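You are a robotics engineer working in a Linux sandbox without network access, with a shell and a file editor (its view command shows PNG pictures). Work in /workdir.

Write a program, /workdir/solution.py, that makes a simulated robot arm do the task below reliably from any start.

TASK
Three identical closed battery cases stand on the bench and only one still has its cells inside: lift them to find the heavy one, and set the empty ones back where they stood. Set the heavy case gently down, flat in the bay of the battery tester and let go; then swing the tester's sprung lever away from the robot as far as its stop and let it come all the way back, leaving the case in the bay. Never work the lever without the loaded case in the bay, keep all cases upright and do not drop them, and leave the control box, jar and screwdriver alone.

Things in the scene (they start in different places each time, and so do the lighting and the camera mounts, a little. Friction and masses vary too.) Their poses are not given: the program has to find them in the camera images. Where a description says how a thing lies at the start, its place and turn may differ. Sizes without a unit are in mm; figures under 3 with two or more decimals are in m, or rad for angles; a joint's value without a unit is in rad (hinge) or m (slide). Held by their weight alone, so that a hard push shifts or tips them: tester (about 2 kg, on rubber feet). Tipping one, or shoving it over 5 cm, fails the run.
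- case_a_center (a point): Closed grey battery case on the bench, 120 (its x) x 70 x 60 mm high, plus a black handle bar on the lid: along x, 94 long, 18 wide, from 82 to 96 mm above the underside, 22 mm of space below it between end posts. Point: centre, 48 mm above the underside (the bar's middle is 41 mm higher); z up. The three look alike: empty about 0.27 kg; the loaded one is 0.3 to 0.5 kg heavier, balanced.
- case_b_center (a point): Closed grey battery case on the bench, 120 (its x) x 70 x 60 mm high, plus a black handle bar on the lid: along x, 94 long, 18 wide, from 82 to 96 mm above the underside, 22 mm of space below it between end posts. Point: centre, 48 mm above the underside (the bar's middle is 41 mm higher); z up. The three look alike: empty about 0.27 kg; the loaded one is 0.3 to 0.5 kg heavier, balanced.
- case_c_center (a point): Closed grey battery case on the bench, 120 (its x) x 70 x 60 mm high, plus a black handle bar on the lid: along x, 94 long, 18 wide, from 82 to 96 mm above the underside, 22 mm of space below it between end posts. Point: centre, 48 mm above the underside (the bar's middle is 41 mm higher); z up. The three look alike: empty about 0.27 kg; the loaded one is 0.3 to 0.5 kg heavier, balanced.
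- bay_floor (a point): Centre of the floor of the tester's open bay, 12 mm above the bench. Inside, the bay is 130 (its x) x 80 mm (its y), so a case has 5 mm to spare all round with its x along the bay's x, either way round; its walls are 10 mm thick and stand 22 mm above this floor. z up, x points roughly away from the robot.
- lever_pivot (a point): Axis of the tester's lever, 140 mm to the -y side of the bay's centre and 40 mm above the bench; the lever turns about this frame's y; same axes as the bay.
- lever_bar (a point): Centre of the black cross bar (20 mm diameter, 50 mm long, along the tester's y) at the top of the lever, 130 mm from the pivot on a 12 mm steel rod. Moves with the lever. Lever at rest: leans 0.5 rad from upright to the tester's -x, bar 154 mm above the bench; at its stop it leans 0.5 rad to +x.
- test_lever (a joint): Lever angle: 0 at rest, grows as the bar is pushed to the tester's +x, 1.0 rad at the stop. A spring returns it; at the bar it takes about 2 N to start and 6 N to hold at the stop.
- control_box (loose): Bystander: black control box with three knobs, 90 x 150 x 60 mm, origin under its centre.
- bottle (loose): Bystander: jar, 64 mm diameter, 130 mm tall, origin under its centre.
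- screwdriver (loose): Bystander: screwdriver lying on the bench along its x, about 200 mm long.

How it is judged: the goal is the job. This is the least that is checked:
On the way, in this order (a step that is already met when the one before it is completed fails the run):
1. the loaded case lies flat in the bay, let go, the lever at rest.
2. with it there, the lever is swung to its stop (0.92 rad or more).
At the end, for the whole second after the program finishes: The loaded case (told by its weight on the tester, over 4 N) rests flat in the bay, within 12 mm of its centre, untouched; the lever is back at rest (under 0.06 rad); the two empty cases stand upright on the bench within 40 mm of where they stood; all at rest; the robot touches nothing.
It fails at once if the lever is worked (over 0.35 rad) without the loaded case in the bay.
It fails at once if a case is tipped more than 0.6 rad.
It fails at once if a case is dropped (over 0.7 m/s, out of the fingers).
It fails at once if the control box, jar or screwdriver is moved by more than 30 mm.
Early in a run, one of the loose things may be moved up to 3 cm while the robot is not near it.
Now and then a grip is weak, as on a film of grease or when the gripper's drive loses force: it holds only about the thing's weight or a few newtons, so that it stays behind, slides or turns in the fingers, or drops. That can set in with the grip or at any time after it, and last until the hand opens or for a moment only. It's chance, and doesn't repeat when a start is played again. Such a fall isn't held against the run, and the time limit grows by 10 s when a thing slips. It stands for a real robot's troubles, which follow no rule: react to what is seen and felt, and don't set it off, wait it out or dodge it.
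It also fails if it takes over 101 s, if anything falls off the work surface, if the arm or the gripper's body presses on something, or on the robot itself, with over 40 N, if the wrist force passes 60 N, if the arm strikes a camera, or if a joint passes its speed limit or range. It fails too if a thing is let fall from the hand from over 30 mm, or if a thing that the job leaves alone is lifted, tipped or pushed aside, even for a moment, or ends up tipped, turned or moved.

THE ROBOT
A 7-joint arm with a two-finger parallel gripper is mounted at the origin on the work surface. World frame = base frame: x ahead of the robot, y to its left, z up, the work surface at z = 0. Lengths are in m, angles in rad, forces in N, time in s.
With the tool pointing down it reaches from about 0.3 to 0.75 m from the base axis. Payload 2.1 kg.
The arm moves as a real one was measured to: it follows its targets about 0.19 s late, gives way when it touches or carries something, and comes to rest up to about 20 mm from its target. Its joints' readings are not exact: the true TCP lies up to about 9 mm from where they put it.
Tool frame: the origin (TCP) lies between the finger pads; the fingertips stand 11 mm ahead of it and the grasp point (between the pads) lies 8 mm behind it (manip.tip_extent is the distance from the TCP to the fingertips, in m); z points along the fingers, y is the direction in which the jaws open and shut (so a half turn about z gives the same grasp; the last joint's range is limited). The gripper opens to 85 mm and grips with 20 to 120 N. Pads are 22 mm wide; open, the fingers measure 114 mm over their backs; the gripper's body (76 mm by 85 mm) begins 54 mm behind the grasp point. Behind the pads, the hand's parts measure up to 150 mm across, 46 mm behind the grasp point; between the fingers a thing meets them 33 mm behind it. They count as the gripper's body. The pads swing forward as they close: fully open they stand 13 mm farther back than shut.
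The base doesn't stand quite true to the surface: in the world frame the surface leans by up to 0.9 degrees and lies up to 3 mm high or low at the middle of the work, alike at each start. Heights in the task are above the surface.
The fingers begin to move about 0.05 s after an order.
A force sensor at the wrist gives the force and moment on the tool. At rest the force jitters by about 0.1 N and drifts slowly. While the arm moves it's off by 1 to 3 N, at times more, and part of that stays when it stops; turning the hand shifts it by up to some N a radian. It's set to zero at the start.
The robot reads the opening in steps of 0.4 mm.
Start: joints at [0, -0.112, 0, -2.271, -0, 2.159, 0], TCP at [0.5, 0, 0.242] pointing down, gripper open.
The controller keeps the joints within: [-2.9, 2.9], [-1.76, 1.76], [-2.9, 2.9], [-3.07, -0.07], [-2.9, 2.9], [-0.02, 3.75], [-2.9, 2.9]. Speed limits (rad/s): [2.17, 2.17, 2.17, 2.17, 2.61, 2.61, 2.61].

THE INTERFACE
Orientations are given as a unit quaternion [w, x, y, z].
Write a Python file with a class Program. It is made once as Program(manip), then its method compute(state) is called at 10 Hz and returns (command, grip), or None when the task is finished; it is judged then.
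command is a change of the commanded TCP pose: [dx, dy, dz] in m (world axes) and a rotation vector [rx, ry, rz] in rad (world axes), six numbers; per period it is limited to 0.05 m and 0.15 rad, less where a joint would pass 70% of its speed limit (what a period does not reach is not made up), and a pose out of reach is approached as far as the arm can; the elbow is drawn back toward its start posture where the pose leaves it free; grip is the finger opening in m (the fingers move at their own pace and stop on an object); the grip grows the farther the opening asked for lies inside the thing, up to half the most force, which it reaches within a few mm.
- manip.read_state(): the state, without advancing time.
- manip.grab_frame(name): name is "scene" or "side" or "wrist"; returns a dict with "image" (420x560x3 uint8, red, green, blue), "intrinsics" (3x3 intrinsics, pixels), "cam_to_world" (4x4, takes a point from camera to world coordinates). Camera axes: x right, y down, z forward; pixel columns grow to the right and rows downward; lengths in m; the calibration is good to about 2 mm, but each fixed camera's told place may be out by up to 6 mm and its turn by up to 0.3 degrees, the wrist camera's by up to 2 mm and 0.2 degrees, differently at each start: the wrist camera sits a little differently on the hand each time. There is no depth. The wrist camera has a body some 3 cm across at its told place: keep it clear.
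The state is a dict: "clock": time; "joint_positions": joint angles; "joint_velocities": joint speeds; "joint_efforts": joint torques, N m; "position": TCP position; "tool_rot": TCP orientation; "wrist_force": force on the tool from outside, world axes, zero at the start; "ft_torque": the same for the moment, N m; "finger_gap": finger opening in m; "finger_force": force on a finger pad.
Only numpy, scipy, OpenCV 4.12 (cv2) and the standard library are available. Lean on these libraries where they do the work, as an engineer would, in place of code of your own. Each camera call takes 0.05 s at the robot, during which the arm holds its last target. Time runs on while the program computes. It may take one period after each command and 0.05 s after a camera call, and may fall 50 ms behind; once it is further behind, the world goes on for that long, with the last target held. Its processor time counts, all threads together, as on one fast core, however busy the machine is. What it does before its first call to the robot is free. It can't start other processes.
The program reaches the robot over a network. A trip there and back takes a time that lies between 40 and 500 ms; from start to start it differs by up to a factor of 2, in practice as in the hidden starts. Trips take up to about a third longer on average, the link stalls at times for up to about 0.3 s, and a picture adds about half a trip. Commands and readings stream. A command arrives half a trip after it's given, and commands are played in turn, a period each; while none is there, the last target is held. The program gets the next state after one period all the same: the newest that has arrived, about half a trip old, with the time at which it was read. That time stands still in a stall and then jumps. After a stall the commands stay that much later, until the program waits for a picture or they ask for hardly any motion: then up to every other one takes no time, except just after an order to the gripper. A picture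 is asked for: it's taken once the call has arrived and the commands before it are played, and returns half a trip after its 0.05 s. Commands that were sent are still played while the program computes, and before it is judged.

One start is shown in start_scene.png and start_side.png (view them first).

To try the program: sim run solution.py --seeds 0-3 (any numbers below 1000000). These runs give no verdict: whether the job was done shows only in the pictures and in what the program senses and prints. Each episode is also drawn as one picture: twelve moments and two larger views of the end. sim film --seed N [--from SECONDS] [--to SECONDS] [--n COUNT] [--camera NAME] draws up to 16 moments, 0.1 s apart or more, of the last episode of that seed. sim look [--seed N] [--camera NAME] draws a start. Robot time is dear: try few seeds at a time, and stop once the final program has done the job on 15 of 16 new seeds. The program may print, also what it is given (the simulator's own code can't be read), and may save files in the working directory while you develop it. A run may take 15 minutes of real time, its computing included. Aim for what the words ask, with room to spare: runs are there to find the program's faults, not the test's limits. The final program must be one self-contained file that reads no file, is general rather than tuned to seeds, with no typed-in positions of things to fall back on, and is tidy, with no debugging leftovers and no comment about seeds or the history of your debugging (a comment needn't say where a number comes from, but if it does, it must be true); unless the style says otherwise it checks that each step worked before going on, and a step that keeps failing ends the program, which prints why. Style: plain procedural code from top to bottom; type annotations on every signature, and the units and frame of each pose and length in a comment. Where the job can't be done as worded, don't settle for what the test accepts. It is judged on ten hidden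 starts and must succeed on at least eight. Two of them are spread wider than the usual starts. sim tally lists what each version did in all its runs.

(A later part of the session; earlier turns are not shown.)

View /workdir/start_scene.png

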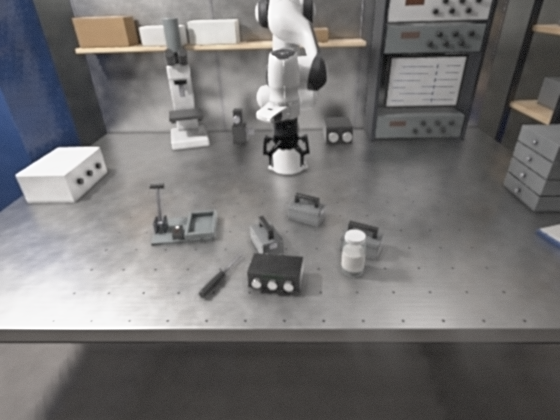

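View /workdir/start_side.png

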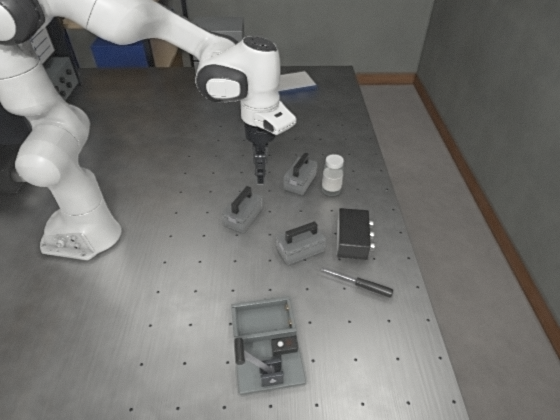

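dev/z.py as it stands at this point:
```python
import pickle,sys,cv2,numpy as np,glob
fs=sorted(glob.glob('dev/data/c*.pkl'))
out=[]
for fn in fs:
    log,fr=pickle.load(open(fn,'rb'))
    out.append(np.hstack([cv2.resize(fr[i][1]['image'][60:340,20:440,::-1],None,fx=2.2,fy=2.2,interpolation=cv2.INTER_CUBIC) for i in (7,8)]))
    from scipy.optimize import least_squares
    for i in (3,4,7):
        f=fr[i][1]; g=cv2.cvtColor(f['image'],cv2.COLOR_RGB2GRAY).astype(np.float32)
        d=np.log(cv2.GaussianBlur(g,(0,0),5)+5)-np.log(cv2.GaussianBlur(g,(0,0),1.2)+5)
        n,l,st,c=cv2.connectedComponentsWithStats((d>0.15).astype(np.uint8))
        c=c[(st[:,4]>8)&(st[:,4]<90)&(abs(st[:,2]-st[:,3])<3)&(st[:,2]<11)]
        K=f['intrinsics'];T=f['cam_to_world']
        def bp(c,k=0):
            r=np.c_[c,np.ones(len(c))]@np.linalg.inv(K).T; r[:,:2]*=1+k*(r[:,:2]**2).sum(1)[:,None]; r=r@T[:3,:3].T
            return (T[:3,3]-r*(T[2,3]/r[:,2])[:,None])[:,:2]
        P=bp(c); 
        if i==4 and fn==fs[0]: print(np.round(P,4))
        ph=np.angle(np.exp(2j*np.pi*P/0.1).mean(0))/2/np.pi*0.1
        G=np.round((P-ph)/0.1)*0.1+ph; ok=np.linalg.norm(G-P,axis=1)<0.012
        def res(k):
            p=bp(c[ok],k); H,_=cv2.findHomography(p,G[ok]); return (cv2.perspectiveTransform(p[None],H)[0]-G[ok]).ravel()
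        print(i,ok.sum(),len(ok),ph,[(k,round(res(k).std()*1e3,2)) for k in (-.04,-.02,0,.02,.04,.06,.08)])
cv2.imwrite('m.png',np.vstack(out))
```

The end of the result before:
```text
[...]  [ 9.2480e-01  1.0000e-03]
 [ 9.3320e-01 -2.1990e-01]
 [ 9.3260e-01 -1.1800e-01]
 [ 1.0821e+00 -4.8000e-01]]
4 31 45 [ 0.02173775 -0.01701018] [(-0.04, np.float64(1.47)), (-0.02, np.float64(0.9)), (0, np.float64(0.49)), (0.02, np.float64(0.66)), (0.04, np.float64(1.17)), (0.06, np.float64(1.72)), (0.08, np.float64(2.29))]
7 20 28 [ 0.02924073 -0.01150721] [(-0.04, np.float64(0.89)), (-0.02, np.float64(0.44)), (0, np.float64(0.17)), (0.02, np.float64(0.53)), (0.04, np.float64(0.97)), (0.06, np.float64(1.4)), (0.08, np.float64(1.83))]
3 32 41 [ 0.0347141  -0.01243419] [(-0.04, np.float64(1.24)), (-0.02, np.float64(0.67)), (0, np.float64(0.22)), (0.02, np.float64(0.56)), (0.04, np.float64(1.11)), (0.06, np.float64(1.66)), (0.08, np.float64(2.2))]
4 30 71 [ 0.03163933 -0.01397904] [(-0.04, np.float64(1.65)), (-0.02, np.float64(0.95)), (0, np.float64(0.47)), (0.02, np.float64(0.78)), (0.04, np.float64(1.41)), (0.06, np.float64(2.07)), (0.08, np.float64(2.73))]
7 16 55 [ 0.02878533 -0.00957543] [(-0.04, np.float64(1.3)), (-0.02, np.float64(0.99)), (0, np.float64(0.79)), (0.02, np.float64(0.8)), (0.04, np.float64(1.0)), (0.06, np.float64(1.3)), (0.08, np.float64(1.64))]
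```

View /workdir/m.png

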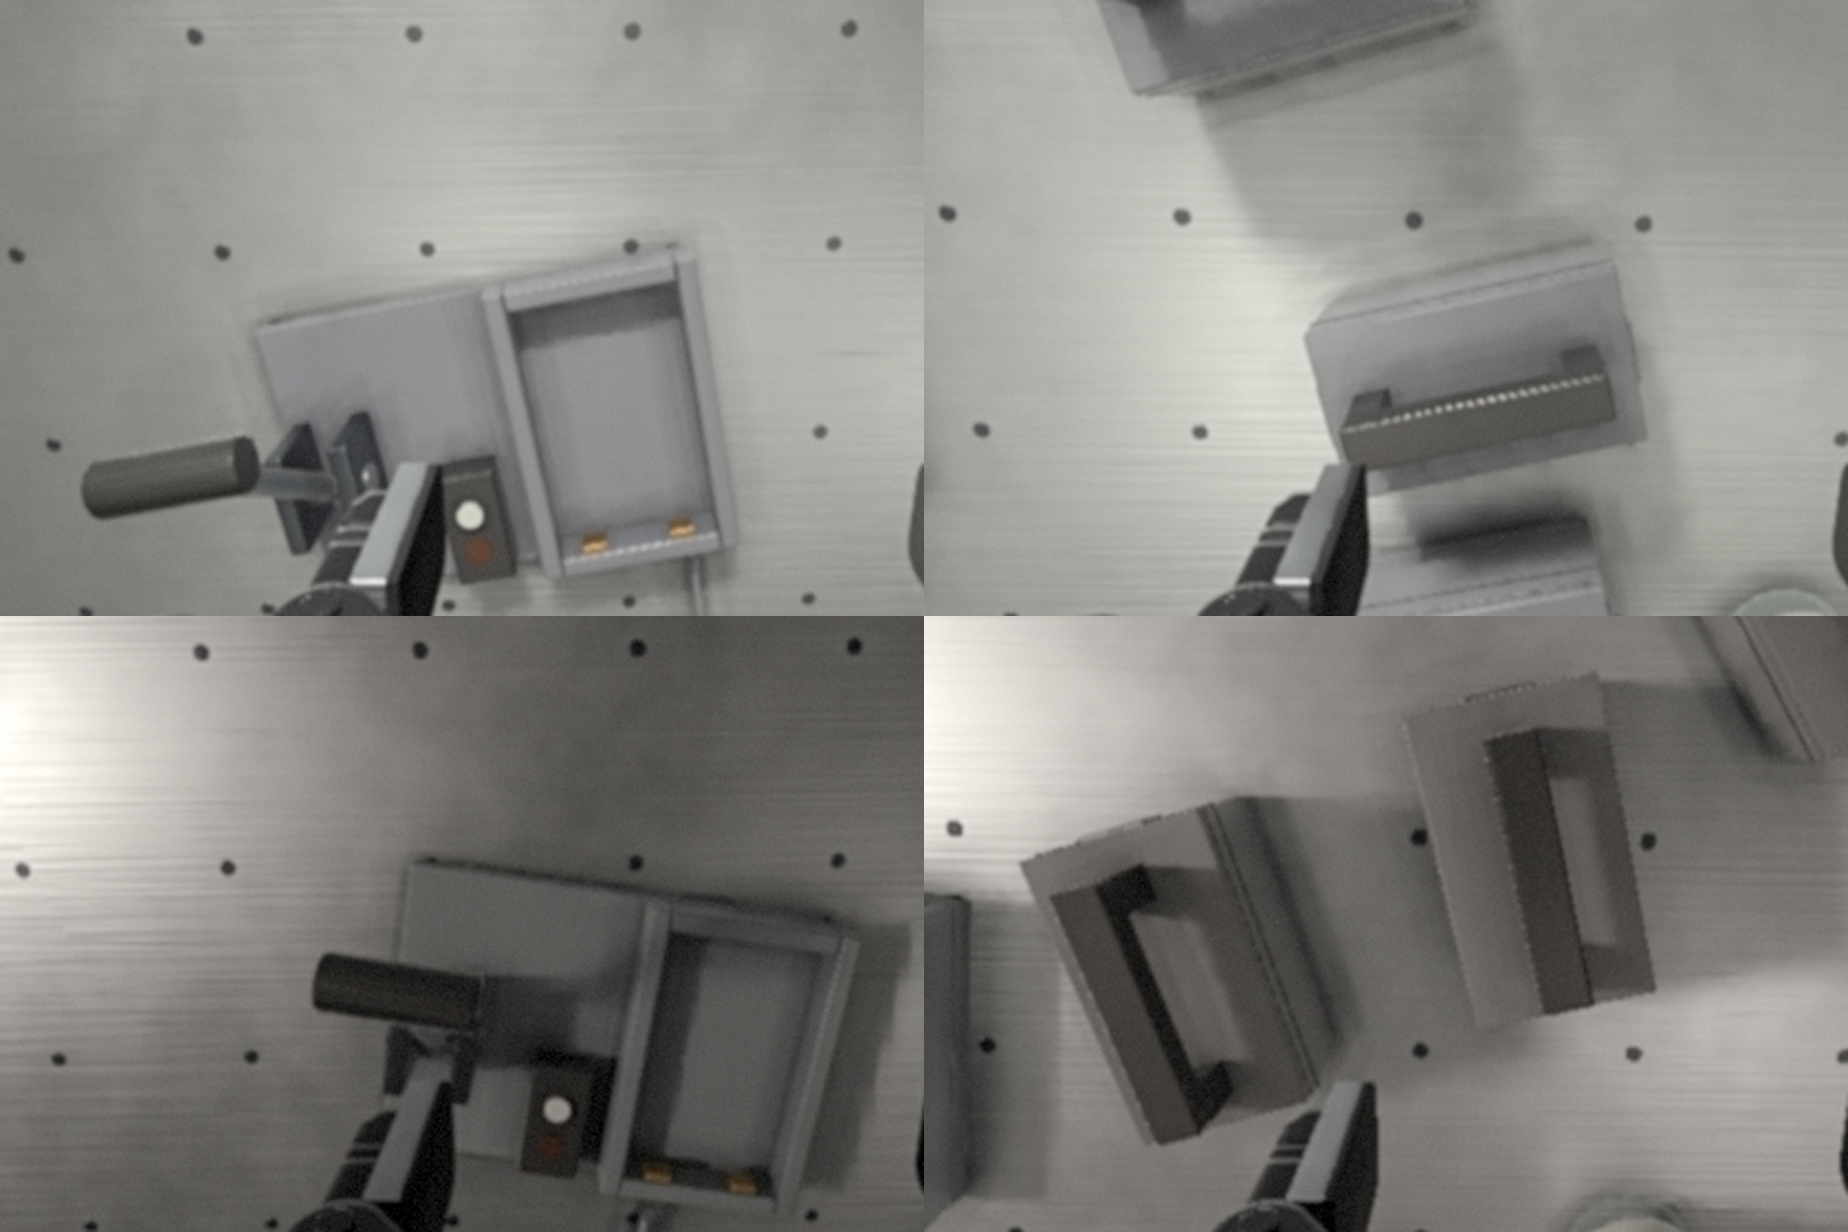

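```bash
cd /workdir; cat > dev/vision.py <<'E'
from __future__ import annotations

from typing import Any, Generator, NamedTuple, Sequence

import cv2
import numpy as np
from scipy import ndimage, optimize
from scipy.spatial.transform import Rotation

Array = np.ndarray

# ---------------------------------------------------------------- shapes
# A shape is a set of boxes [x0, x1, y0, y1, z0, z1] in m in the thing's own frame, whose origin
# lies under its centre (the tester's: under the bay's centre) and whose z points up.
CASE = np.array([[-.060, .060, -.035, .035, .000, .060],      # body
                 [-.047, .047, -.009, .009, .082, .096],      # handle bar
                 [-.047, -.035, -.009, .009, .060, .082],     # handle posts
                 [.035, .047, -.009, .009, .060, .082]])
TESTER = np.array([[-.075, .075, -.180, .050, .000, .012],    # base plate
                   [-.075, .075, .040, .050, .012, .034],     # bay walls
                   [-.075, .075, -.050, -.040, .012, .034],
                   [-.075, -.065, -.040, .040, .012, .034],
                   [.065, .075, -.040, .040, .012, .034]])
CONTROL_BOX = np.array([[-.045, .045, -.075, .075, .000, .060]])

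# Outline of the gripper in the wrist picture, pixels.
GRIPPER_OUTLINE = np.array([[0, 420], [65, 335], [135, 325], [190, 262], [230, 262], [230, 335],
                            [290, 375], [440, 375], [428, 262], [475, 262], [560, 325], [560, 420]])


class View(NamedTuple):
    image: Array    # log brightness per colour
    valid: Array    # 1 where the picture shows the bench and not the gripper
    matrix: Array   # 3x4, world point in m -> pixel
    eye: Array      # camera centre, world frame, m


def make_pose(position: Sequence[float], yaw: float) -> Array:
    """Upright 4x4 pose from a position in m and a turn about z in rad."""
    pose = np.eye(4)
    pose[:3, :3] = Rotation.from_euler("z", yaw).as_matrix()
    pose[:3, 3] = position
    return pose


def nudged(pose: Array, step: Array) -> Array:
    """The pose after a step [shift in m, rotation vector in rad] in its own frame."""
    change = np.eye(4)
    change[:3, :3] = Rotation.from_rotvec(step[3:]).as_matrix()
    change[:3, 3] = step[:3]
    return pose @ change


def yaw_of(pose: Array) -> float:
    """Heading of a pose's x axis about the world's z, rad."""
    return float(np.arctan2(pose[1, 0], pose[0, 0]))


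def transform(pose: Array, points: Array) -> Array:
    """Points (m) taken from a pose's own frame to its parent's."""
    return points @ pose[:3, :3].T + pose[:3, 3]


def project(view: View, points: Array) -> Array:
    """Pixels of points given in the world frame in m."""
    rays = points @ view.matrix[:, :3].T + view.matrix[:, 3]
    return rays[..., :2] / np.maximum(rays[..., 2:], 1e-3)


def sample(image: Array, pixels: Array) -> Array:
    """Interpolated picture values at a 2-D array of pixels; 0 outside the picture."""
    return cv2.remap(image, pixels.astype(np.float32), None, cv2.INTER_LINEAR)


def make_view(frame: dict[str, Array], on_wrist: bool) -> View:
    """Prepare a camera frame for edge matching."""
    image = cv2.GaussianBlur(np.log(frame["image"].astype(np.float32) + 12), (0, 0), 0.7)
    valid = np.zeros(image.shape[:2], np.float32)
    valid[3:-3, 3:-3] = 1
    if on_wrist:
        cv2.fillPoly(valid, [GRIPPER_OUTLINE], 0)
    matrix = frame["intrinsics"] @ np.linalg.inv(frame["cam_to_world"])[:3]
    return View(image, valid, matrix, frame["cam_to_world"][:3, 3])


def edge_pieces(shape: Array, length: float) -> tuple[Array, Array]:
    """Cut a shape's edges in pieces about `length` m long: their middles and spans, own frame, m."""
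    middles, spans = [], []
    for box in shape.reshape(-1, 3, 2):
        for axis in range(3):
            u, v = (axis + 1) % 3, (axis + 2) % 3
            size = box[axis, 1] - box[axis, 0]
            count = max(1, round(size / length))
            for at_u in box[u]:
                for at_v in box[v]:
                    middle = np.zeros((count, 3))
                    middle[:, axis] = box[axis, 0] + (np.arange(count) + 0.5) * size / count
                    middle[:, u], middle[:, v] = at_u, at_v
                    middles.append(middle)
                    spans.append(np.tile(np.eye(3)[axis] * size / count, (count, 1)))
    return np.vstack(middles), np.vstack(spans)


def hidden(points: Array, eye: Array, shape: Array, margin: float) -> Array:
    """Which points a shape, grown by `margin`, hides from the eye; all in the shape's frame, m."""
    ray = (points - eye + 1e-9)[:, None]
    low = (shape[:, 0::2] - margin - eye) / ray
    high = (shape[:, 1::2] + margin - eye) / ray
    enter, leave = np.minimum(low, high).max(axis=2), np.maximum(low, high).min(axis=2)
    return ((enter < leave) & (enter < 1) & (leave > 0)).any(axis=1)


PROFILE = np.arange(-20, 20.1, 0.5)   # offsets across an edge, pixels


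def edge_evidence(view: View, shape: Array, pose: Array,
                  cases: Sequence[Array]) -> tuple[Array, Array]:
    """For each visible edge piece of a shape at a world pose: the picture's edge strength along
    PROFILE, and the pixels it moves across itself per step of the pose. `cases` are the world
    poses of cases that may hide it."""
    middles, spans = edge_pieces(shape, 0.012)
    seen = ~hidden(middles, transform(np.linalg.inv(pose), view.eye), shape, -0.0004)
    for case in cases:
        to_case = np.linalg.inv(case)
        seen &= ~hidden(transform(to_case @ pose, middles), transform(to_case, view.eye), CASE, 0.003)
    centre = project(view, transform(pose, middles))
    along = project(view, transform(pose, middles + spans)) - centre
    size = np.linalg.norm(along, axis=1)
    seen &= (sample(view.valid, centre[None])[0] > 0.99) & (size > 2)
    if not seen.any():
        return np.zeros((0, len(PROFILE))), np.zeros((0, 6))
    middles, centre, along = middles[seen], centre[seen], along[seen]
    normal = along[:, ::-1] * [1, -1] / size[seen, None]
    line = centre[:, None] + PROFILE[:, None] * normal[:, None]
    strips = [line + part * along[:, None] for part in np.linspace(-0.42, 0.42, 7)]
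    shade = np.mean([sample(view.image, strip) for strip in strips], axis=0)
    valid = np.min([sample(view.valid, strip) for strip in strips[::3]], axis=0) > 0.99
    slope = np.linalg.norm(np.gradient(shade, 0.5, axis=1), axis=2) * valid
    strength = np.log1p(slope / 0.02)
    strength -= ndimage.uniform_filter1d(strength, 15, axis=1) * 0.7
    moves = [((project(view, transform(nudged(pose, step), middles)) - centre) * normal).sum(axis=1)
             for step in np.eye(6) * 1e-5]
    return strength, np.stack(moves, axis=1) / 1e-5


def match(steps: Array, strength: Array, moves: Array) -> Array:
    """Mean edge strength under the shape's edges for each trial step of its pose."""
    columns = (steps @ moves.T - PROFILE[0]) * 2
    rows = np.broadcast_to(np.arange(len(strength)), columns.shape)
    return sample(strength, np.stack([columns, rows], axis=-1)).mean(axis=1)


def fit(views: Sequence[View], shape: Array, pose: Array, spread: Sequence[float],
        cases: Sequence[Array] = ()) -> tuple[Array, float]:
    """World pose that lays a shape's edges best on the pictures' edges, and how well it does.
    `spread` is how far off the given pose may be: x, y, z in m, roll, pitch, yaw in rad."""
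    random = np.random.default_rng(0)
    score = 0.0
    for scale in (1.0, 0.4):
        evidence = [edge_evidence(view, shape, pose, cases) for view in views]
        strength, moves = (np.vstack(part) for part in zip(*evidence))
        if len(strength) < 12:
            return pose, 0.0
        width = np.asarray(spread) * scale
        steps = np.vstack([np.zeros(6), random.uniform(-1, 1, (2500, 6)) * width])
        for shrink in 0.25 * 0.62 ** np.arange(8):
            best = steps[np.argsort(-match(steps, strength, moves))[:20]]
            steps = np.vstack([best, np.repeat(best, 20, axis=0)
                               + random.normal(size=(400, 6)) * width * shrink])
        pose, score = nudged(pose, steps[0]), float(match(steps[:1], strength, moves)[0])
    return pose, score


CELL = 0.003   # grid of the coarse search, m


def plan_edges(views: Sequence[View], corner: Array, cells: tuple[int, int], height: float) -> Array:
    """Edges of the pictures laid on the level plane at `height` (world, m), as strength times
    (cos, sin) of twice the edge normal's angle. Columns run along x from `corner`, rows along y."""
    to_world = np.array([[CELL, 0, corner[0]], [0, CELL, corner[1]], [0, 0, height], [0, 0, 1]])
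    total, weight = np.zeros((*cells[::-1], 2), np.float32), np.zeros(cells[::-1], np.float32)
    flags = cv2.INTER_LINEAR | cv2.WARP_INVERSE_MAP
    for view in views:
        image, valid = (cv2.warpPerspective(layer, view.matrix @ to_world, cells, flags=flags)
                        for layer in (view.image, view.valid))
        valid = cv2.erode(valid, np.ones((3, 3))) > 0.99
        dx, dy = (cv2.Sobel(image, -1, *order, scale=1 / 8) for order in ((1, 0), (0, 1)))
        power = (dx * dx + dy * dy).sum(axis=2)
        edges = np.stack([(dx * dx - dy * dy).sum(axis=2), (2 * dx * dy).sum(axis=2)], axis=-1)
        total += edges * (valid / (power + 0.04 ** 2))[..., None]
        weight += valid
    return total / np.maximum(weight, 1)[..., None]


def top_outline(shape: Array) -> tuple[Array, Array]:
    """Points along the top faces' edges (own frame, m) and the angles of the edges' normals, rad."""
    points, angles = [], []
    for box in shape:
        middles, spans = edge_pieces(box, CELL / 2)
        top = middles[:, 2] == box[5]
        points.append(middles[top])
        angles.append(np.where(spans[top, 0] > 0, np.pi / 2, 0))
    return np.vstack(points), np.concatenate(angles)


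def search(views: Sequence[View], outline: tuple[Array, Array], centre: Sequence[float],
           reach: Sequence[float], yaws: Array, count: int) -> list[Array]:
    """The `count` best upright world poses of an outline within `reach` (x, y in m) of `centre`
    (world, m), on the level of `centre`."""
    points, angles = outline
    pad = int(np.linalg.norm(points[:, :2], axis=1).max() / CELL) + 2
    half = np.ceil(np.asarray(reach) / CELL).astype(int)
    corner, cells = np.asarray(centre[:2]) - (half + pad) * CELL, 2 * (half + pad) + 1
    scores = np.zeros((len(yaws), 2 * half[1] + 1, 2 * half[0] + 1), np.float32)
    for height in np.unique(points[:, 2]):
        edges = plan_edges(views, corner, (int(cells[0]), int(cells[1])), centre[2] + height)
        level = points[:, 2] == height
        for score, yaw in zip(scores, yaws):
            at = np.rint(transform(make_pose([0, 0, 0], yaw), points[level]) / CELL).astype(int) + pad
            twice = 2 * (angles[level] + yaw)
            template = np.zeros((2 * pad + 1, 2 * pad + 1, 2), np.float32)
            np.add.at(template, (at[:, 1], at[:, 0]), np.c_[np.cos(twice), np.sin(twice)])
            score += cv2.matchTemplate(edges, template, cv2.TM_CCORR)
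    best = scores.max(axis=0)
    rows, columns = np.nonzero(best == ndimage.maximum_filter(best, 9))
    order = np.argsort(-best[rows, columns])[:count]
    return [make_pose([centre[0] + (column - half[0]) * CELL, centre[1] + (row - half[1]) * CELL,
                       centre[2]], yaws[scores[:, row, column].argmax()])
            for row, column in zip(rows[order], columns[order])]
E
cat > dev/draw.py <<'E'
import cv2,numpy as np
def draw(V,img,view,shape,pose,col,s=2,cases=()):
    m,sp=V.edge_pieces(shape,0.004)
    ok=~V.hidden(m,V.transform(np.linalg.inv(pose),view.eye),shape,-.0004)
    for p in V.project(view,V.transform(pose,m[ok])):
        if abs(p).max()<2000: cv2.circle(img,tuple(int(x) for x in np.rint(((p+.5)*s-.5)*16)),10,col,-1,cv2.LINE_AA,4)
def big(f,s=2):
    im=f['image'][...,::-1].astype(np.float32); im=np.clip(im*130/np.median(im),0,255).astype(np.uint8)
    return cv2.resize(im,None,fx=s,fy=s,interpolation=cv2.INTER_CUBIC)
E
cat > dev/t1.py <<'E'
import pickle,glob,time,cv2,numpy as np,vision as V
from draw import *
cv2.setNumThreads(1)
np.set_printoptions(precision=4,suppress=True,linewidth=200)
rows=[];rect=[]
for fn in sorted(glob.glob('data/c*.pkl')):
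    log,fr=pickle.load(open(fn,'rb'))
    vs=[V.make_view(f,n=='wrist') for n,f,s in fr]
    t=time.time()
    c=V.search([vs[3],vs[4]],V.top_outline(V.TESTER),[.52,-.2,0],[.22,.3],np.radians(np.arange(-45,46,3)),3)
    print(time.time()-t)
    for p in c:
        p,s=V.fit([vs[4]],V.TESTER,p,[.006,.006,.012,0,0,.04]); print('T',p[:3,3],V.yaw_of(p),s)
    T,s=V.fit([vs[4]],V.TESTER,c[0],[.006,.006,.012,0,0,.04])
    T2,s=V.fit([vs[7]],V.TESTER,T,[.006,.006,.012,0,0,.04]); print('T2',T2[:3,3],V.yaw_of(T2),s)
    t=time.time()
    c=V.search([vs[3],vs[4]],V.top_outline(V.CASE[:2]),[.52,.1,0],[.25,.4],np.radians(np.arange(0,180,5)),7)
    print(time.time()-t)
    a=big(fr[3][1]);b=big(fr[7][1])
    draw(V,b,vs[7],V.TESTER,T2,(0,0,255))
    for p0 in c:
        t=time.time();p,s=V.fit([vs[3]],V.CASE,p0,[.006,.006,.012,0,0,.08]); 
        p2,s2=V.fit([vs[8]],V.CASE,p,[.006,.006,.012,0,0,.08]); print('C',p0[:2,3],p[:3,3],round(V.yaw_of(p),3),round(s,2),p2[:3,3],round(V.yaw_of(p2),3),round(s2,2),time.time()-t)
        draw(V,a,vs[3],V.CASE,p,(0,0,255))
    rows.append(np.hstack([a[:700,:900],b[:700,:900]]))
    for h in (0.012,0.034):
        M=vs[7].matrix@T2@np.array([[0,1/3000,-.1],[1/3000,0,-.22],[0,0,h],[0,0,1]])
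        rect.append(cv2.warpPerspective(big(fr[7][1],1),M,(900,600),flags=cv2.INTER_CUBIC|cv2.WARP_INVERSE_MAP))
cv2.imwrite('../m.png',np.vstack(rows))
cv2.imwrite('../m1.png',np.vstack([np.hstack(rect[:2]),np.hstack(rect[2:])]))
E
cd dev; python3 t1.py
```

View /workdir/m.png

View /workdir/m1.png

```text
0.8374500274658203
T [ 0.6078 -0.2233  0.0063] 0.17297922331747168 0.6483519077301025
T [ 0.6139 -0.3178  0.0089] 0.15992904809739264 0.41186320781707764
T [ 0.5966 -0.0987 -0.0091] 0.17089760160322606 0.25768333673477173
T2 [ 0.5997 -0.2213  0.0109] 0.1831461738333926 0.6502360701560974
0.9401943683624268
C [0.586 0.118] [ 0.5864  0.1178 -0.0004] 1.796 0.85 [0.5845 0.122  0.0027] 1.796 0.68 0.07459330558776855
C [0.715 0.115] [0.7156 0.1156 0.0067] 1.779 0.72 [0.7098 0.1199 0.0135] 1.776 0.92 0.06673765182495117
C [0.601 0.121] [0.5943 0.1196 0.0144] 1.8 0.46 [0.5843 0.1219 0.0032] 1.802 0.69 0.0763707160949707
C [0.568 0.115] [0.5669 0.1132 0.0085] 1.785 0.47 [0.5724 0.1193 0.0048] 1.807 0.36 0.07430577278137207
C [ 0.595 -0.212] [ 0.5982 -0.2029  0.0162] 0.166 0.66 [ 0.5982 -0.2029  0.0162] 0.166 0.0 0.047411441802978516
C [0.694 0.112] [ 0.7016  0.1128 -0.0031] 1.746 0.46 [ 0.6955  0.1168 -0.0122] 1.792 0.54 0.07104921340942383
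C [0.427 0.043] [ 0.4274  0.0444 -0.0069] 1.821 0.56 [ 0.4259  0.048  -0.0018] 1.853 0.61 0.07285165786743164
0.7860019207000732
T [ 0.6207 -0.1717  0.0023] -0.16351358757507395 0.9463686943054199
T [ 0.5852  0.0113 -0.0131] 0.28298947187019086 0.42241621017456055
T [ 0.6065 -0.2609 -0.0044] -0.16701781648891637 0.6911394596099854
T2 [ 0.6229 -0.1689 -0.0008] -0.17099539898125893 0.7605491280555725
0.9403438568115234
C [0.529 0.139] [0.5278 0.1388 0.0046] 0.224 0.91 [0.5273 0.1419 0.0015] 0.23 1.02 0.07014703750610352
C [0.577 0.001] [ 0.5791 -0.0021 -0.0089] 0.277 0.92 [ 0.5792  0.0003 -0.004 ] 0.28 0.95 0.08560919761657715
C [ 0.604 -0.152] [ 0.6079 -0.152   0.0187] 2.964 0.6 [ 0.6025 -0.1579  0.0236] 2.946 0.95 0.06509208679199219
C [0.421 0.238] [ 0.4213  0.2408 -0.0075] 0.564 0.69 [ 0.4205  0.2473 -0.0108] 0.592 0.62 0.07077479362487793
C [0.529 0.121] [0.5306 0.1216 0.019 ] 0.227 0.47 [0.5308 0.1255 0.0017] 0.215 0.6 0.07167601585388184
C [0.559 0.049] [ 0.5554  0.046  -0.0155] 0.284 0.39 [ 0.5503  0.0472 -0.016 ] 0.284 0.4 0.08100605010986328
C [0.532 0.097] [0.5338 0.0951 0.0289] 0.227 0.49 [0.5338 0.0994 0.0081] 0.202 0.46 0.07582521438598633
```

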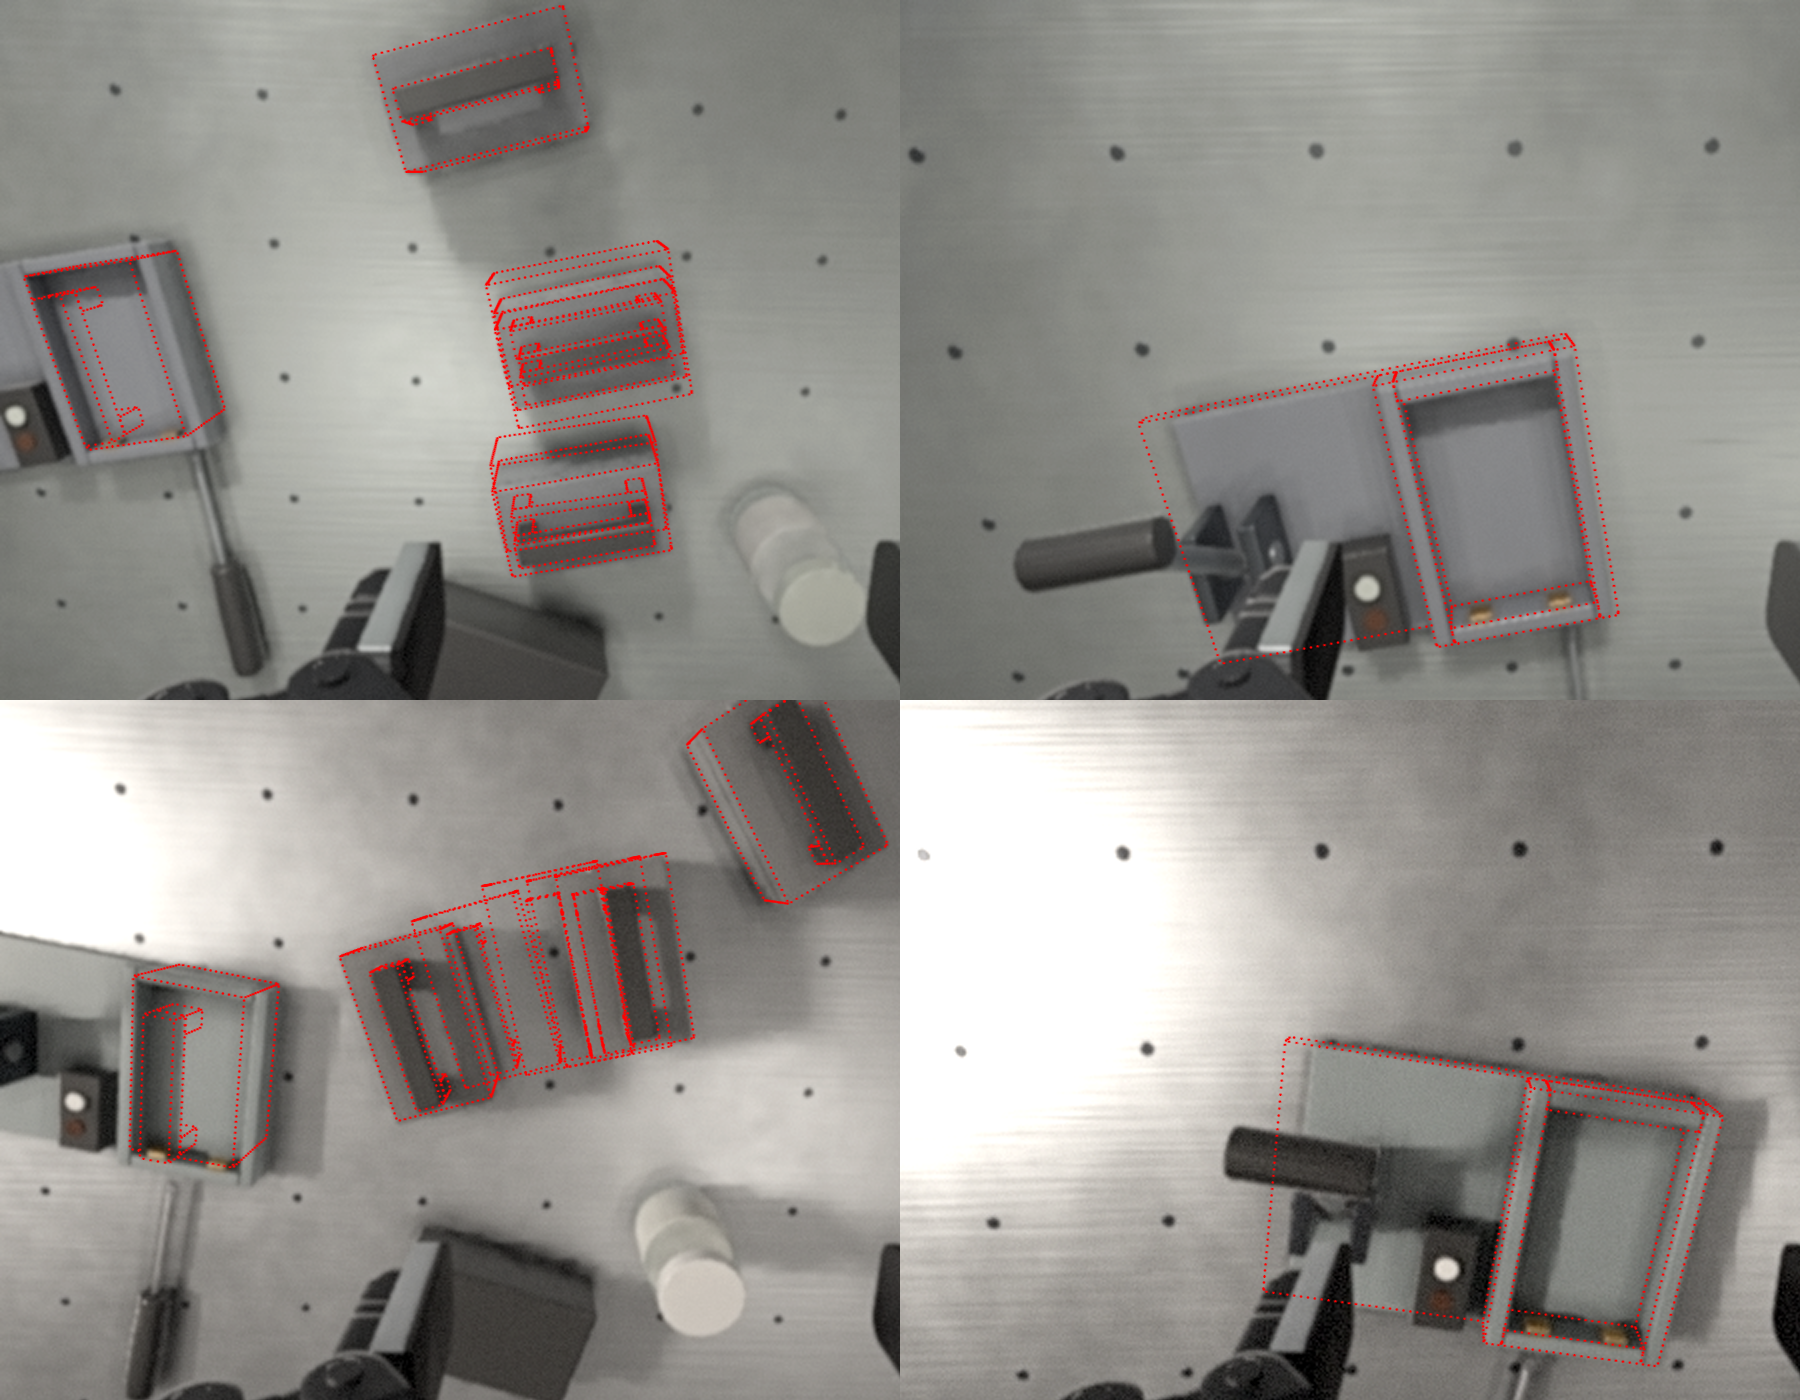

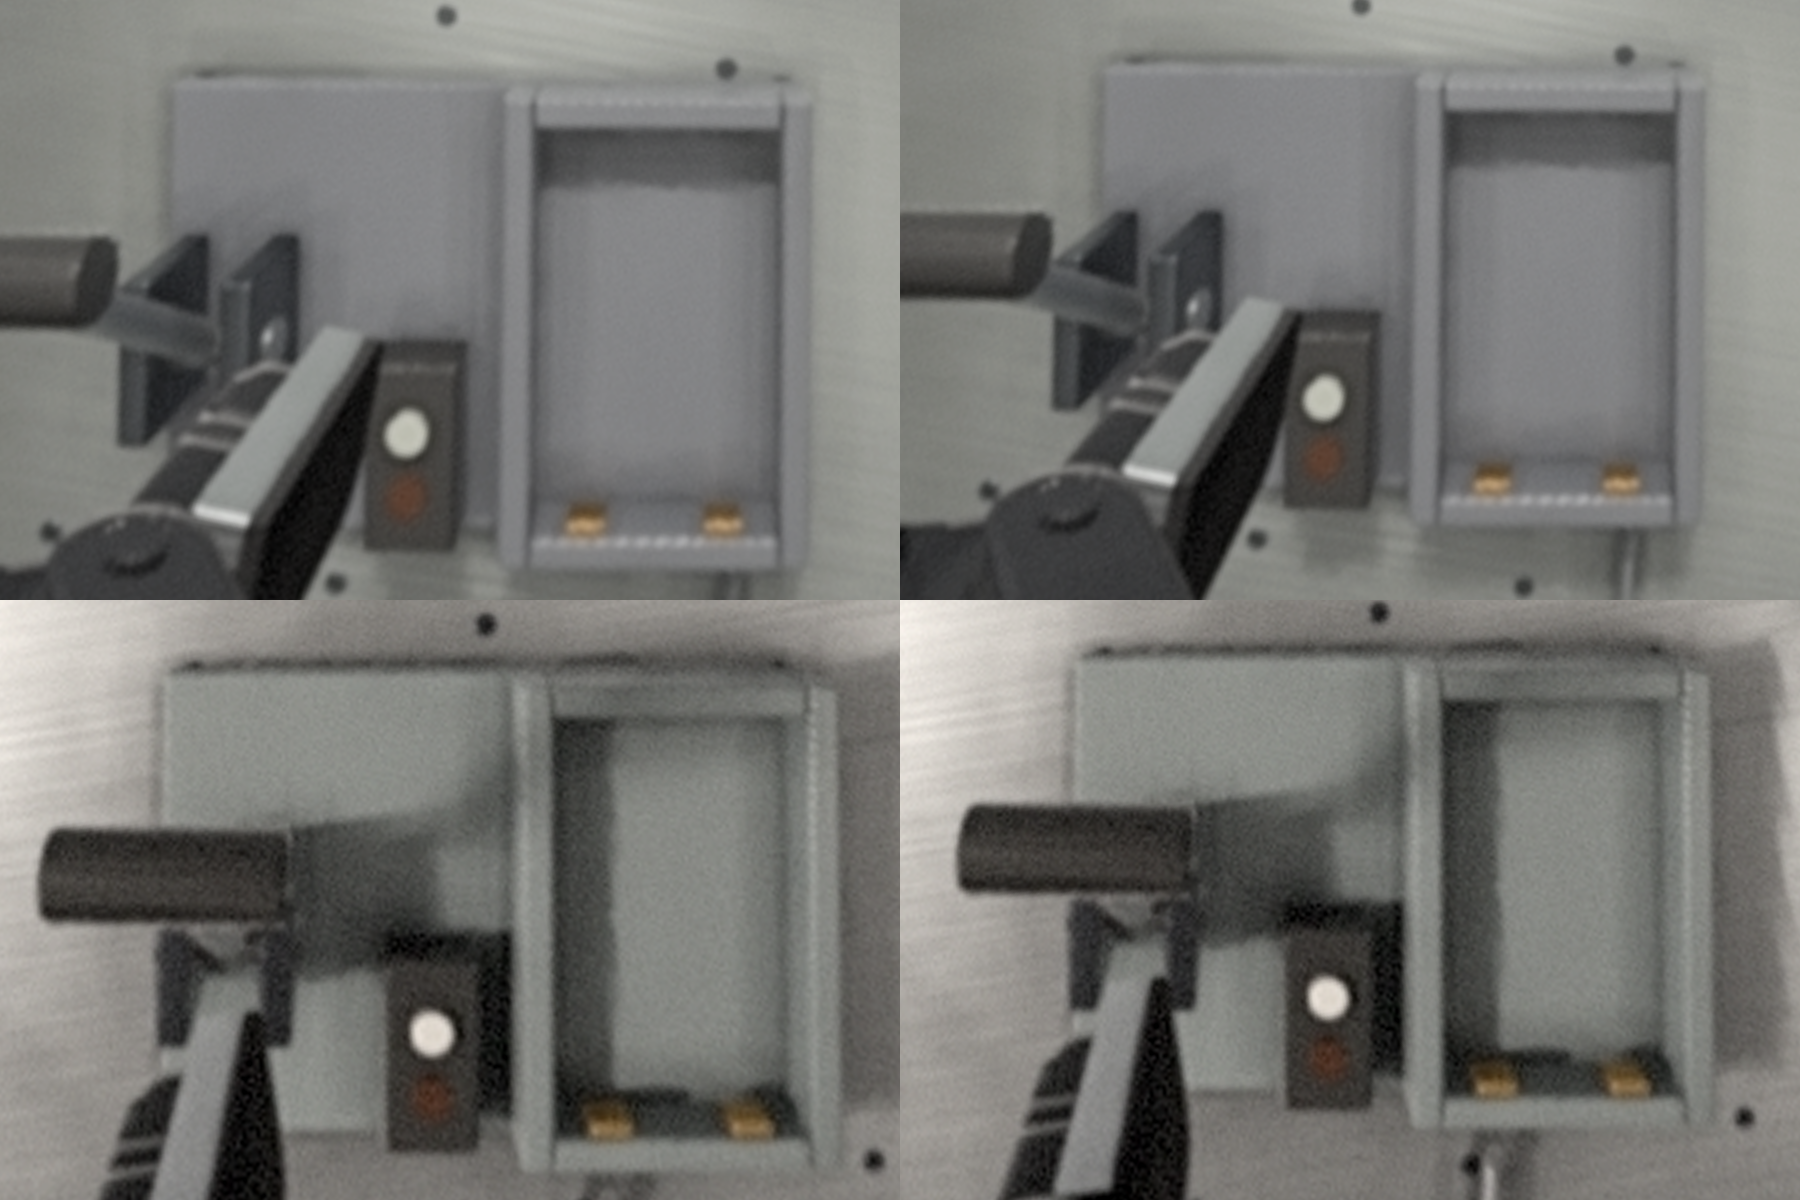

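```bash
cd /workdir/dev; cat > t2.py <<'E'
import pickle,glob,time,cv2,numpy as np,vision as V
from draw import *
cv2.setNumThreads(1)
np.set_printoptions(precision=4,suppress=True,linewidth=200)
S=np.vstack([V.TESTER,[[.010,.064,-.090,-.062,.012,.040],[-.025,.025,-.158,-.150,.012,.055],[-.025,.025,-.130,-.122,.012,.055],[-.0723,-.0523,-.165,-.115,.1541,.1541]]]);S[0,2]=-.165
D=[]
for fn,p in zip(sorted(glob.glob('data/c*.pkl')),[V.make_pose([.603,-.222,.005],.178),V.make_pose([.622,-.17,0],-.168)]):
    log,fr=pickle.load(open(fn,'rb'))
    for i in (4,7,5,3,2):
        v=V.make_view(fr[i][1],fr[i][0]=='wrist'); D.append([v,p,fr[i][1]])
def sc(S):
    t=0
    for v,p,f in D:
        s,m=V.edge_evidence(v,S,p,()); t+=s[:,40].sum()
    return t
for it in range(2):
    for d in D:
        d[1],s=V.fit([d[0]],S,d[1],[.01,.01,.01,.025,.025,.03]); print(d[1][:3,3],V.Rotation.from_matrix(d[1][:3,:3]).as_rotvec(),s)
    for b,k in [(0,2)]+[(b,k) for b in (5,6,7) for k in (0,1,2,3,5)]:
        r=[]
        ds=np.arange(-5,6)*.001
        for dd in ds:
            S2=S.copy();S2[b,k]+=dd;r.append(sc(S2))
        S[b,k]+=ds[np.argmax(r)]
    print(S)
ims=[]
for v,p,f in D:
    im=big(f,3);draw(V,im,v,S,p,(0,0,255),3)
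    c=(V.project(v,V.transform(p,np.array([[0,-.07,.03]])))[0]*3).astype(int)
    ims.append(cv2.getRectSubPix(im,(600,500),(float(c[0]),float(c[1]))))
cv2.imwrite('../m.png',np.vstack([np.hstack(ims[:3]),np.hstack(ims[5:8])]))
a=np.linspace(0,2*np.pi,100,endpoint=False)
for fn in sorted(glob.glob('data/c*.pkl')):
    log,fr=pickle.load(open(fn,'rb'))
    vs=[V.make_view(f,n=='wrist') for n,f,s in fr]
    for r in (.026,.029,.032):
      for sel in ([0,1],[5,6],[3],[5,6,3]):
        c=V.search([vs[i] for i in sel],(np.c_[r*np.cos(a),r*np.sin(a),a*0+.13],a),[.55,0,0],[.35,.55],np.zeros(1),3)
        print(r,sel,[p[:2,3] for p in c])
    for sel in ([0,1],[5,6],[5,6,3,4]):
        c=V.search([vs[i] for i in sel],V.top_outline(V.CONTROL_BOX),[.55,0,0],[.35,.55],np.radians(np.arange(0,180,10)),3)
        print('box',sel,[(p[:2,3],round(V.yaw_of(p),2)) for p in c])
E
python3 t2.py
```

View /workdir/m.png

```text
[ 0.603  -0.2241  0.0098] [ 0.0075 -0.016   0.1757] 0.7553123831748962
[ 0.5991 -0.2216  0.0115] [0.0025 0.0103 0.1692] 0.6761919856071472
[ 0.6002 -0.2165  0.0025] [-0.0079 -0.0101  0.1833] 0.946128785610199
[ 0.6075 -0.2244  0.0054] [-0.0188 -0.0134  0.1704] 0.908621072769165
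[ 0.6005 -0.2117 -0.0022] [-0.0305 -0.025   0.1819] 0.7450713515281677
[ 0.6216 -0.1723  0.0016] [-0.0022 -0.0201 -0.175 ] 1.0196528434753418
[ 0.6229 -0.1693 -0.0002] [-0.0048 -0.0248 -0.1671] 0.9023739099502563
[ 0.6229 -0.1639  0.0069] [-0.0147 -0.016  -0.1594] 1.0210216045379639
[ 0.6202 -0.1648  0.0136] [ 0.0212 -0.0237 -0.1564] 0.850615382194519
[ 0.6101 -0.178   0.0018] [-0.0027 -0.0031 -0.1812] 0.8366675972938538
[[-0.075   0.075  -0.165   0.05    0.      0.012 ]
 [-0.075   0.075   0.04    0.05    0.012   0.034 ]
 [-0.075   0.075  -0.05   -0.04    0.012   0.034 ]
 [-0.075  -0.065  -0.04    0.04    0.012   0.034 ]
 [ 0.065   0.075  -0.04    0.04    0.012   0.034 ]
 [ 0.009   0.067  -0.09   -0.063   0.012   0.037 ]
 [-0.025   0.024  -0.159  -0.152   0.012   0.055 ]
 [-0.025   0.025  -0.129  -0.122   0.012   0.055 ]
 [-0.0723 -0.0523 -0.165  -0.115   0.1541  0.1541]]
[ 0.6083 -0.2231  0.0103] [ 0.0297 -0.0303  0.1583] 0.8098748922348022
[ 0.6002 -0.2208  0.0097] [0.0165 0.0031 0.1837] 0.6912720799446106
[ 0.6003 -0.2154  0.0008] [-0.0035 -0.016   0.1837] 1.0029019117355347
[ 0.6079 -0.2234  0.0066] [-0.0194 -0.0289  0.1754] 0.9290279150009155
[ 0.5998 -0.2118 -0.0009] [-0.0341 -0.022   0.1686] 0.805536150932312
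[ 0.6217 -0.172   0.0007] [-0.0004 -0.0201 -0.171 ] 1.0467365980148315
[ 0.6229 -0.1693 -0.0002] [-0.0048 -0.0248 -0.1671] 0.9169687032699585
[ 0.6237 -0.1552  0.0121] [ 0.0257 -0.0197 -0.1559] 1.040533423423767
[ 0.6202 -0.1648  0.0136] [ 0.0212 -0.0237 -0.1564] 0.9110904335975647
[ 0.6087 -0.1766  0.0047] [ 0.0026  0.0061 -0.1786] 0.8867097496986389
[[-0.075   0.075  -0.165   0.05    0.      0.012 ]
 [-0.075   0.075   0.04    0.05    0.012   0.034 ]
 [-0.075   0.075  -0.05   -0.04    0.012   0.034 ]
 [-0.075  -0.065  -0.04    0.04    0.012   0.034 ]
 [ 0.065   0.075  -0.04    0.04    0.012   0.034 ]
 [ 0.01    0.067  -0.09   -0.063   0.012   0.036 ]
 [-0.025   0.024  -0.16   -0.152   0.012   0.055 ]
 [-0.025   0.024  -0.128  -0.121   0.012   0.056 ]
 [-0.0723 -0.0523 -0.165  -0.115   0.1541  0.1541]]
0.026 [0, 1] [array([0.727, 0.276]), array([0.55 , 0.048]), array([0.859, 0.084])]
0.026 [5, 6] [array([0.727, 0.276]), array([0.544, 0.048]), array([0.859, 0.084])]
0.026 [3] [array([0.742, 0.27 ]), array([0.76 , 0.105]), array([ 0.601, -0.156])]
0.026 [5, 6, 3] [array([0.73 , 0.276]), array([0.859, 0.084]), array([ 0.643, -0.354])]
0.029 [0, 1] [array([0.727, 0.276]), array([0.547, 0.048]), array([0.859, 0.087])]
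0.029 [5, 6] [array([0.727, 0.279]), array([0.859, 0.087]), array([0.544, 0.048])]
0.029 [3] [array([0.742, 0.273]), array([0.763, 0.102]), array([ 0.598, -0.156])]
0.029 [5, 6, 3] [array([0.73 , 0.279]), array([0.859, 0.087]), array([ 0.532, -0.375])]
0.032 [0, 1] [array([0.73 , 0.279]), array([0.556, 0.042]), array([0.856, 0.09 ])]
0.032 [5, 6] [array([0.73 , 0.279]), array([0.55 , 0.039]), array([0.856, 0.099])]
0.032 [3] [array([0.742, 0.276]), array([ 0.577, -0.159]), array([ 0.595, -0.153])]
0.032 [5, 6, 3] [array([0.73 , 0.279]), array([0.853, 0.084]), array([ 0.616, -0.408])]
box [0, 1] [(array([0.853, 0.066]), 2.79), (array([0.835, 0.018]), 2.79), (array([0.832, 0.105]), 1.22)]
box [5, 6] [(array([0.853, 0.066]), 2.79), (array([0.835, 0.018]), 2.79), (array([0.502, 0.063]), 0.35)]
box [5, 6, 3, 4] [(array([0.853, 0.066]), 2.79), (array([0.58 , 0.102]), 0.17), (array([0.703, 0.111]), 0.17)]
0.026 [0, 1] [array([0.727, 0.207]), array([0.784, 0.036]), array([ 0.625, -0.306])]
0.026 [5, 6] [array([0.727, 0.204]), array([0.784, 0.036]), array([ 0.787, -0.108])]
0.026 [3] [array([0.739, 0.192]), array([ 0.619, -0.195]), array([ 0.577, -0.102])]
0.026 [5, 6, 3] [array([0.727, 0.204]), array([0.784, 0.036]), array([ 0.787, -0.108])]
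0.029 [0, 1] [array([0.727, 0.201]), array([0.787, 0.036]), array([0.709, 0.09 ])]
0.029 [5, 6] [array([0.727, 0.201]), array([0.787, 0.036]), array([0.709, 0.09 ])]
0.029 [3] [array([0.739, 0.192]), array([ 0.613, -0.189]), array([ 0.613, -0.111])]
0.029 [5, 6, 3] [array([0.727, 0.201]), array([ 0.643, -0.297]), array([0.79 , 0.036])]
0.032 [0, 1] [array([0.73 , 0.204]), array([0.793, 0.036]), array([0.709, 0.09 ])]
0.032 [5, 6] [array([0.73 , 0.204]), array([0.793, 0.036]), array([0.709, 0.09 ])]
0.032 [3] [array([ 0.613, -0.189]), array([0.733, 0.192]), array([ 0.61 , -0.111])]
0.032 [5, 6, 3] [array([0.733, 0.201]), array([ 0.64, -0.3 ]), array([0.793, 0.036])]
box [0, 1] [(array([0.808, 0.06 ]), 2.79), (array([0.85 , 0.081]), 1.4), (array([0.799, 0.03 ]), 2.79)]
box [5, 6] [(array([0.808, 0.06 ]), 2.79), (array([0.85 , 0.081]), 1.4), (array([0.799, 0.03 ]), 2.79)]
box [5, 6, 3, 4] [(array([0.808, 0.06 ]), 2.79), (array([0.85 , 0.081]), 1.4), (array([ 0.613, -0.159]), 1.4)]
```

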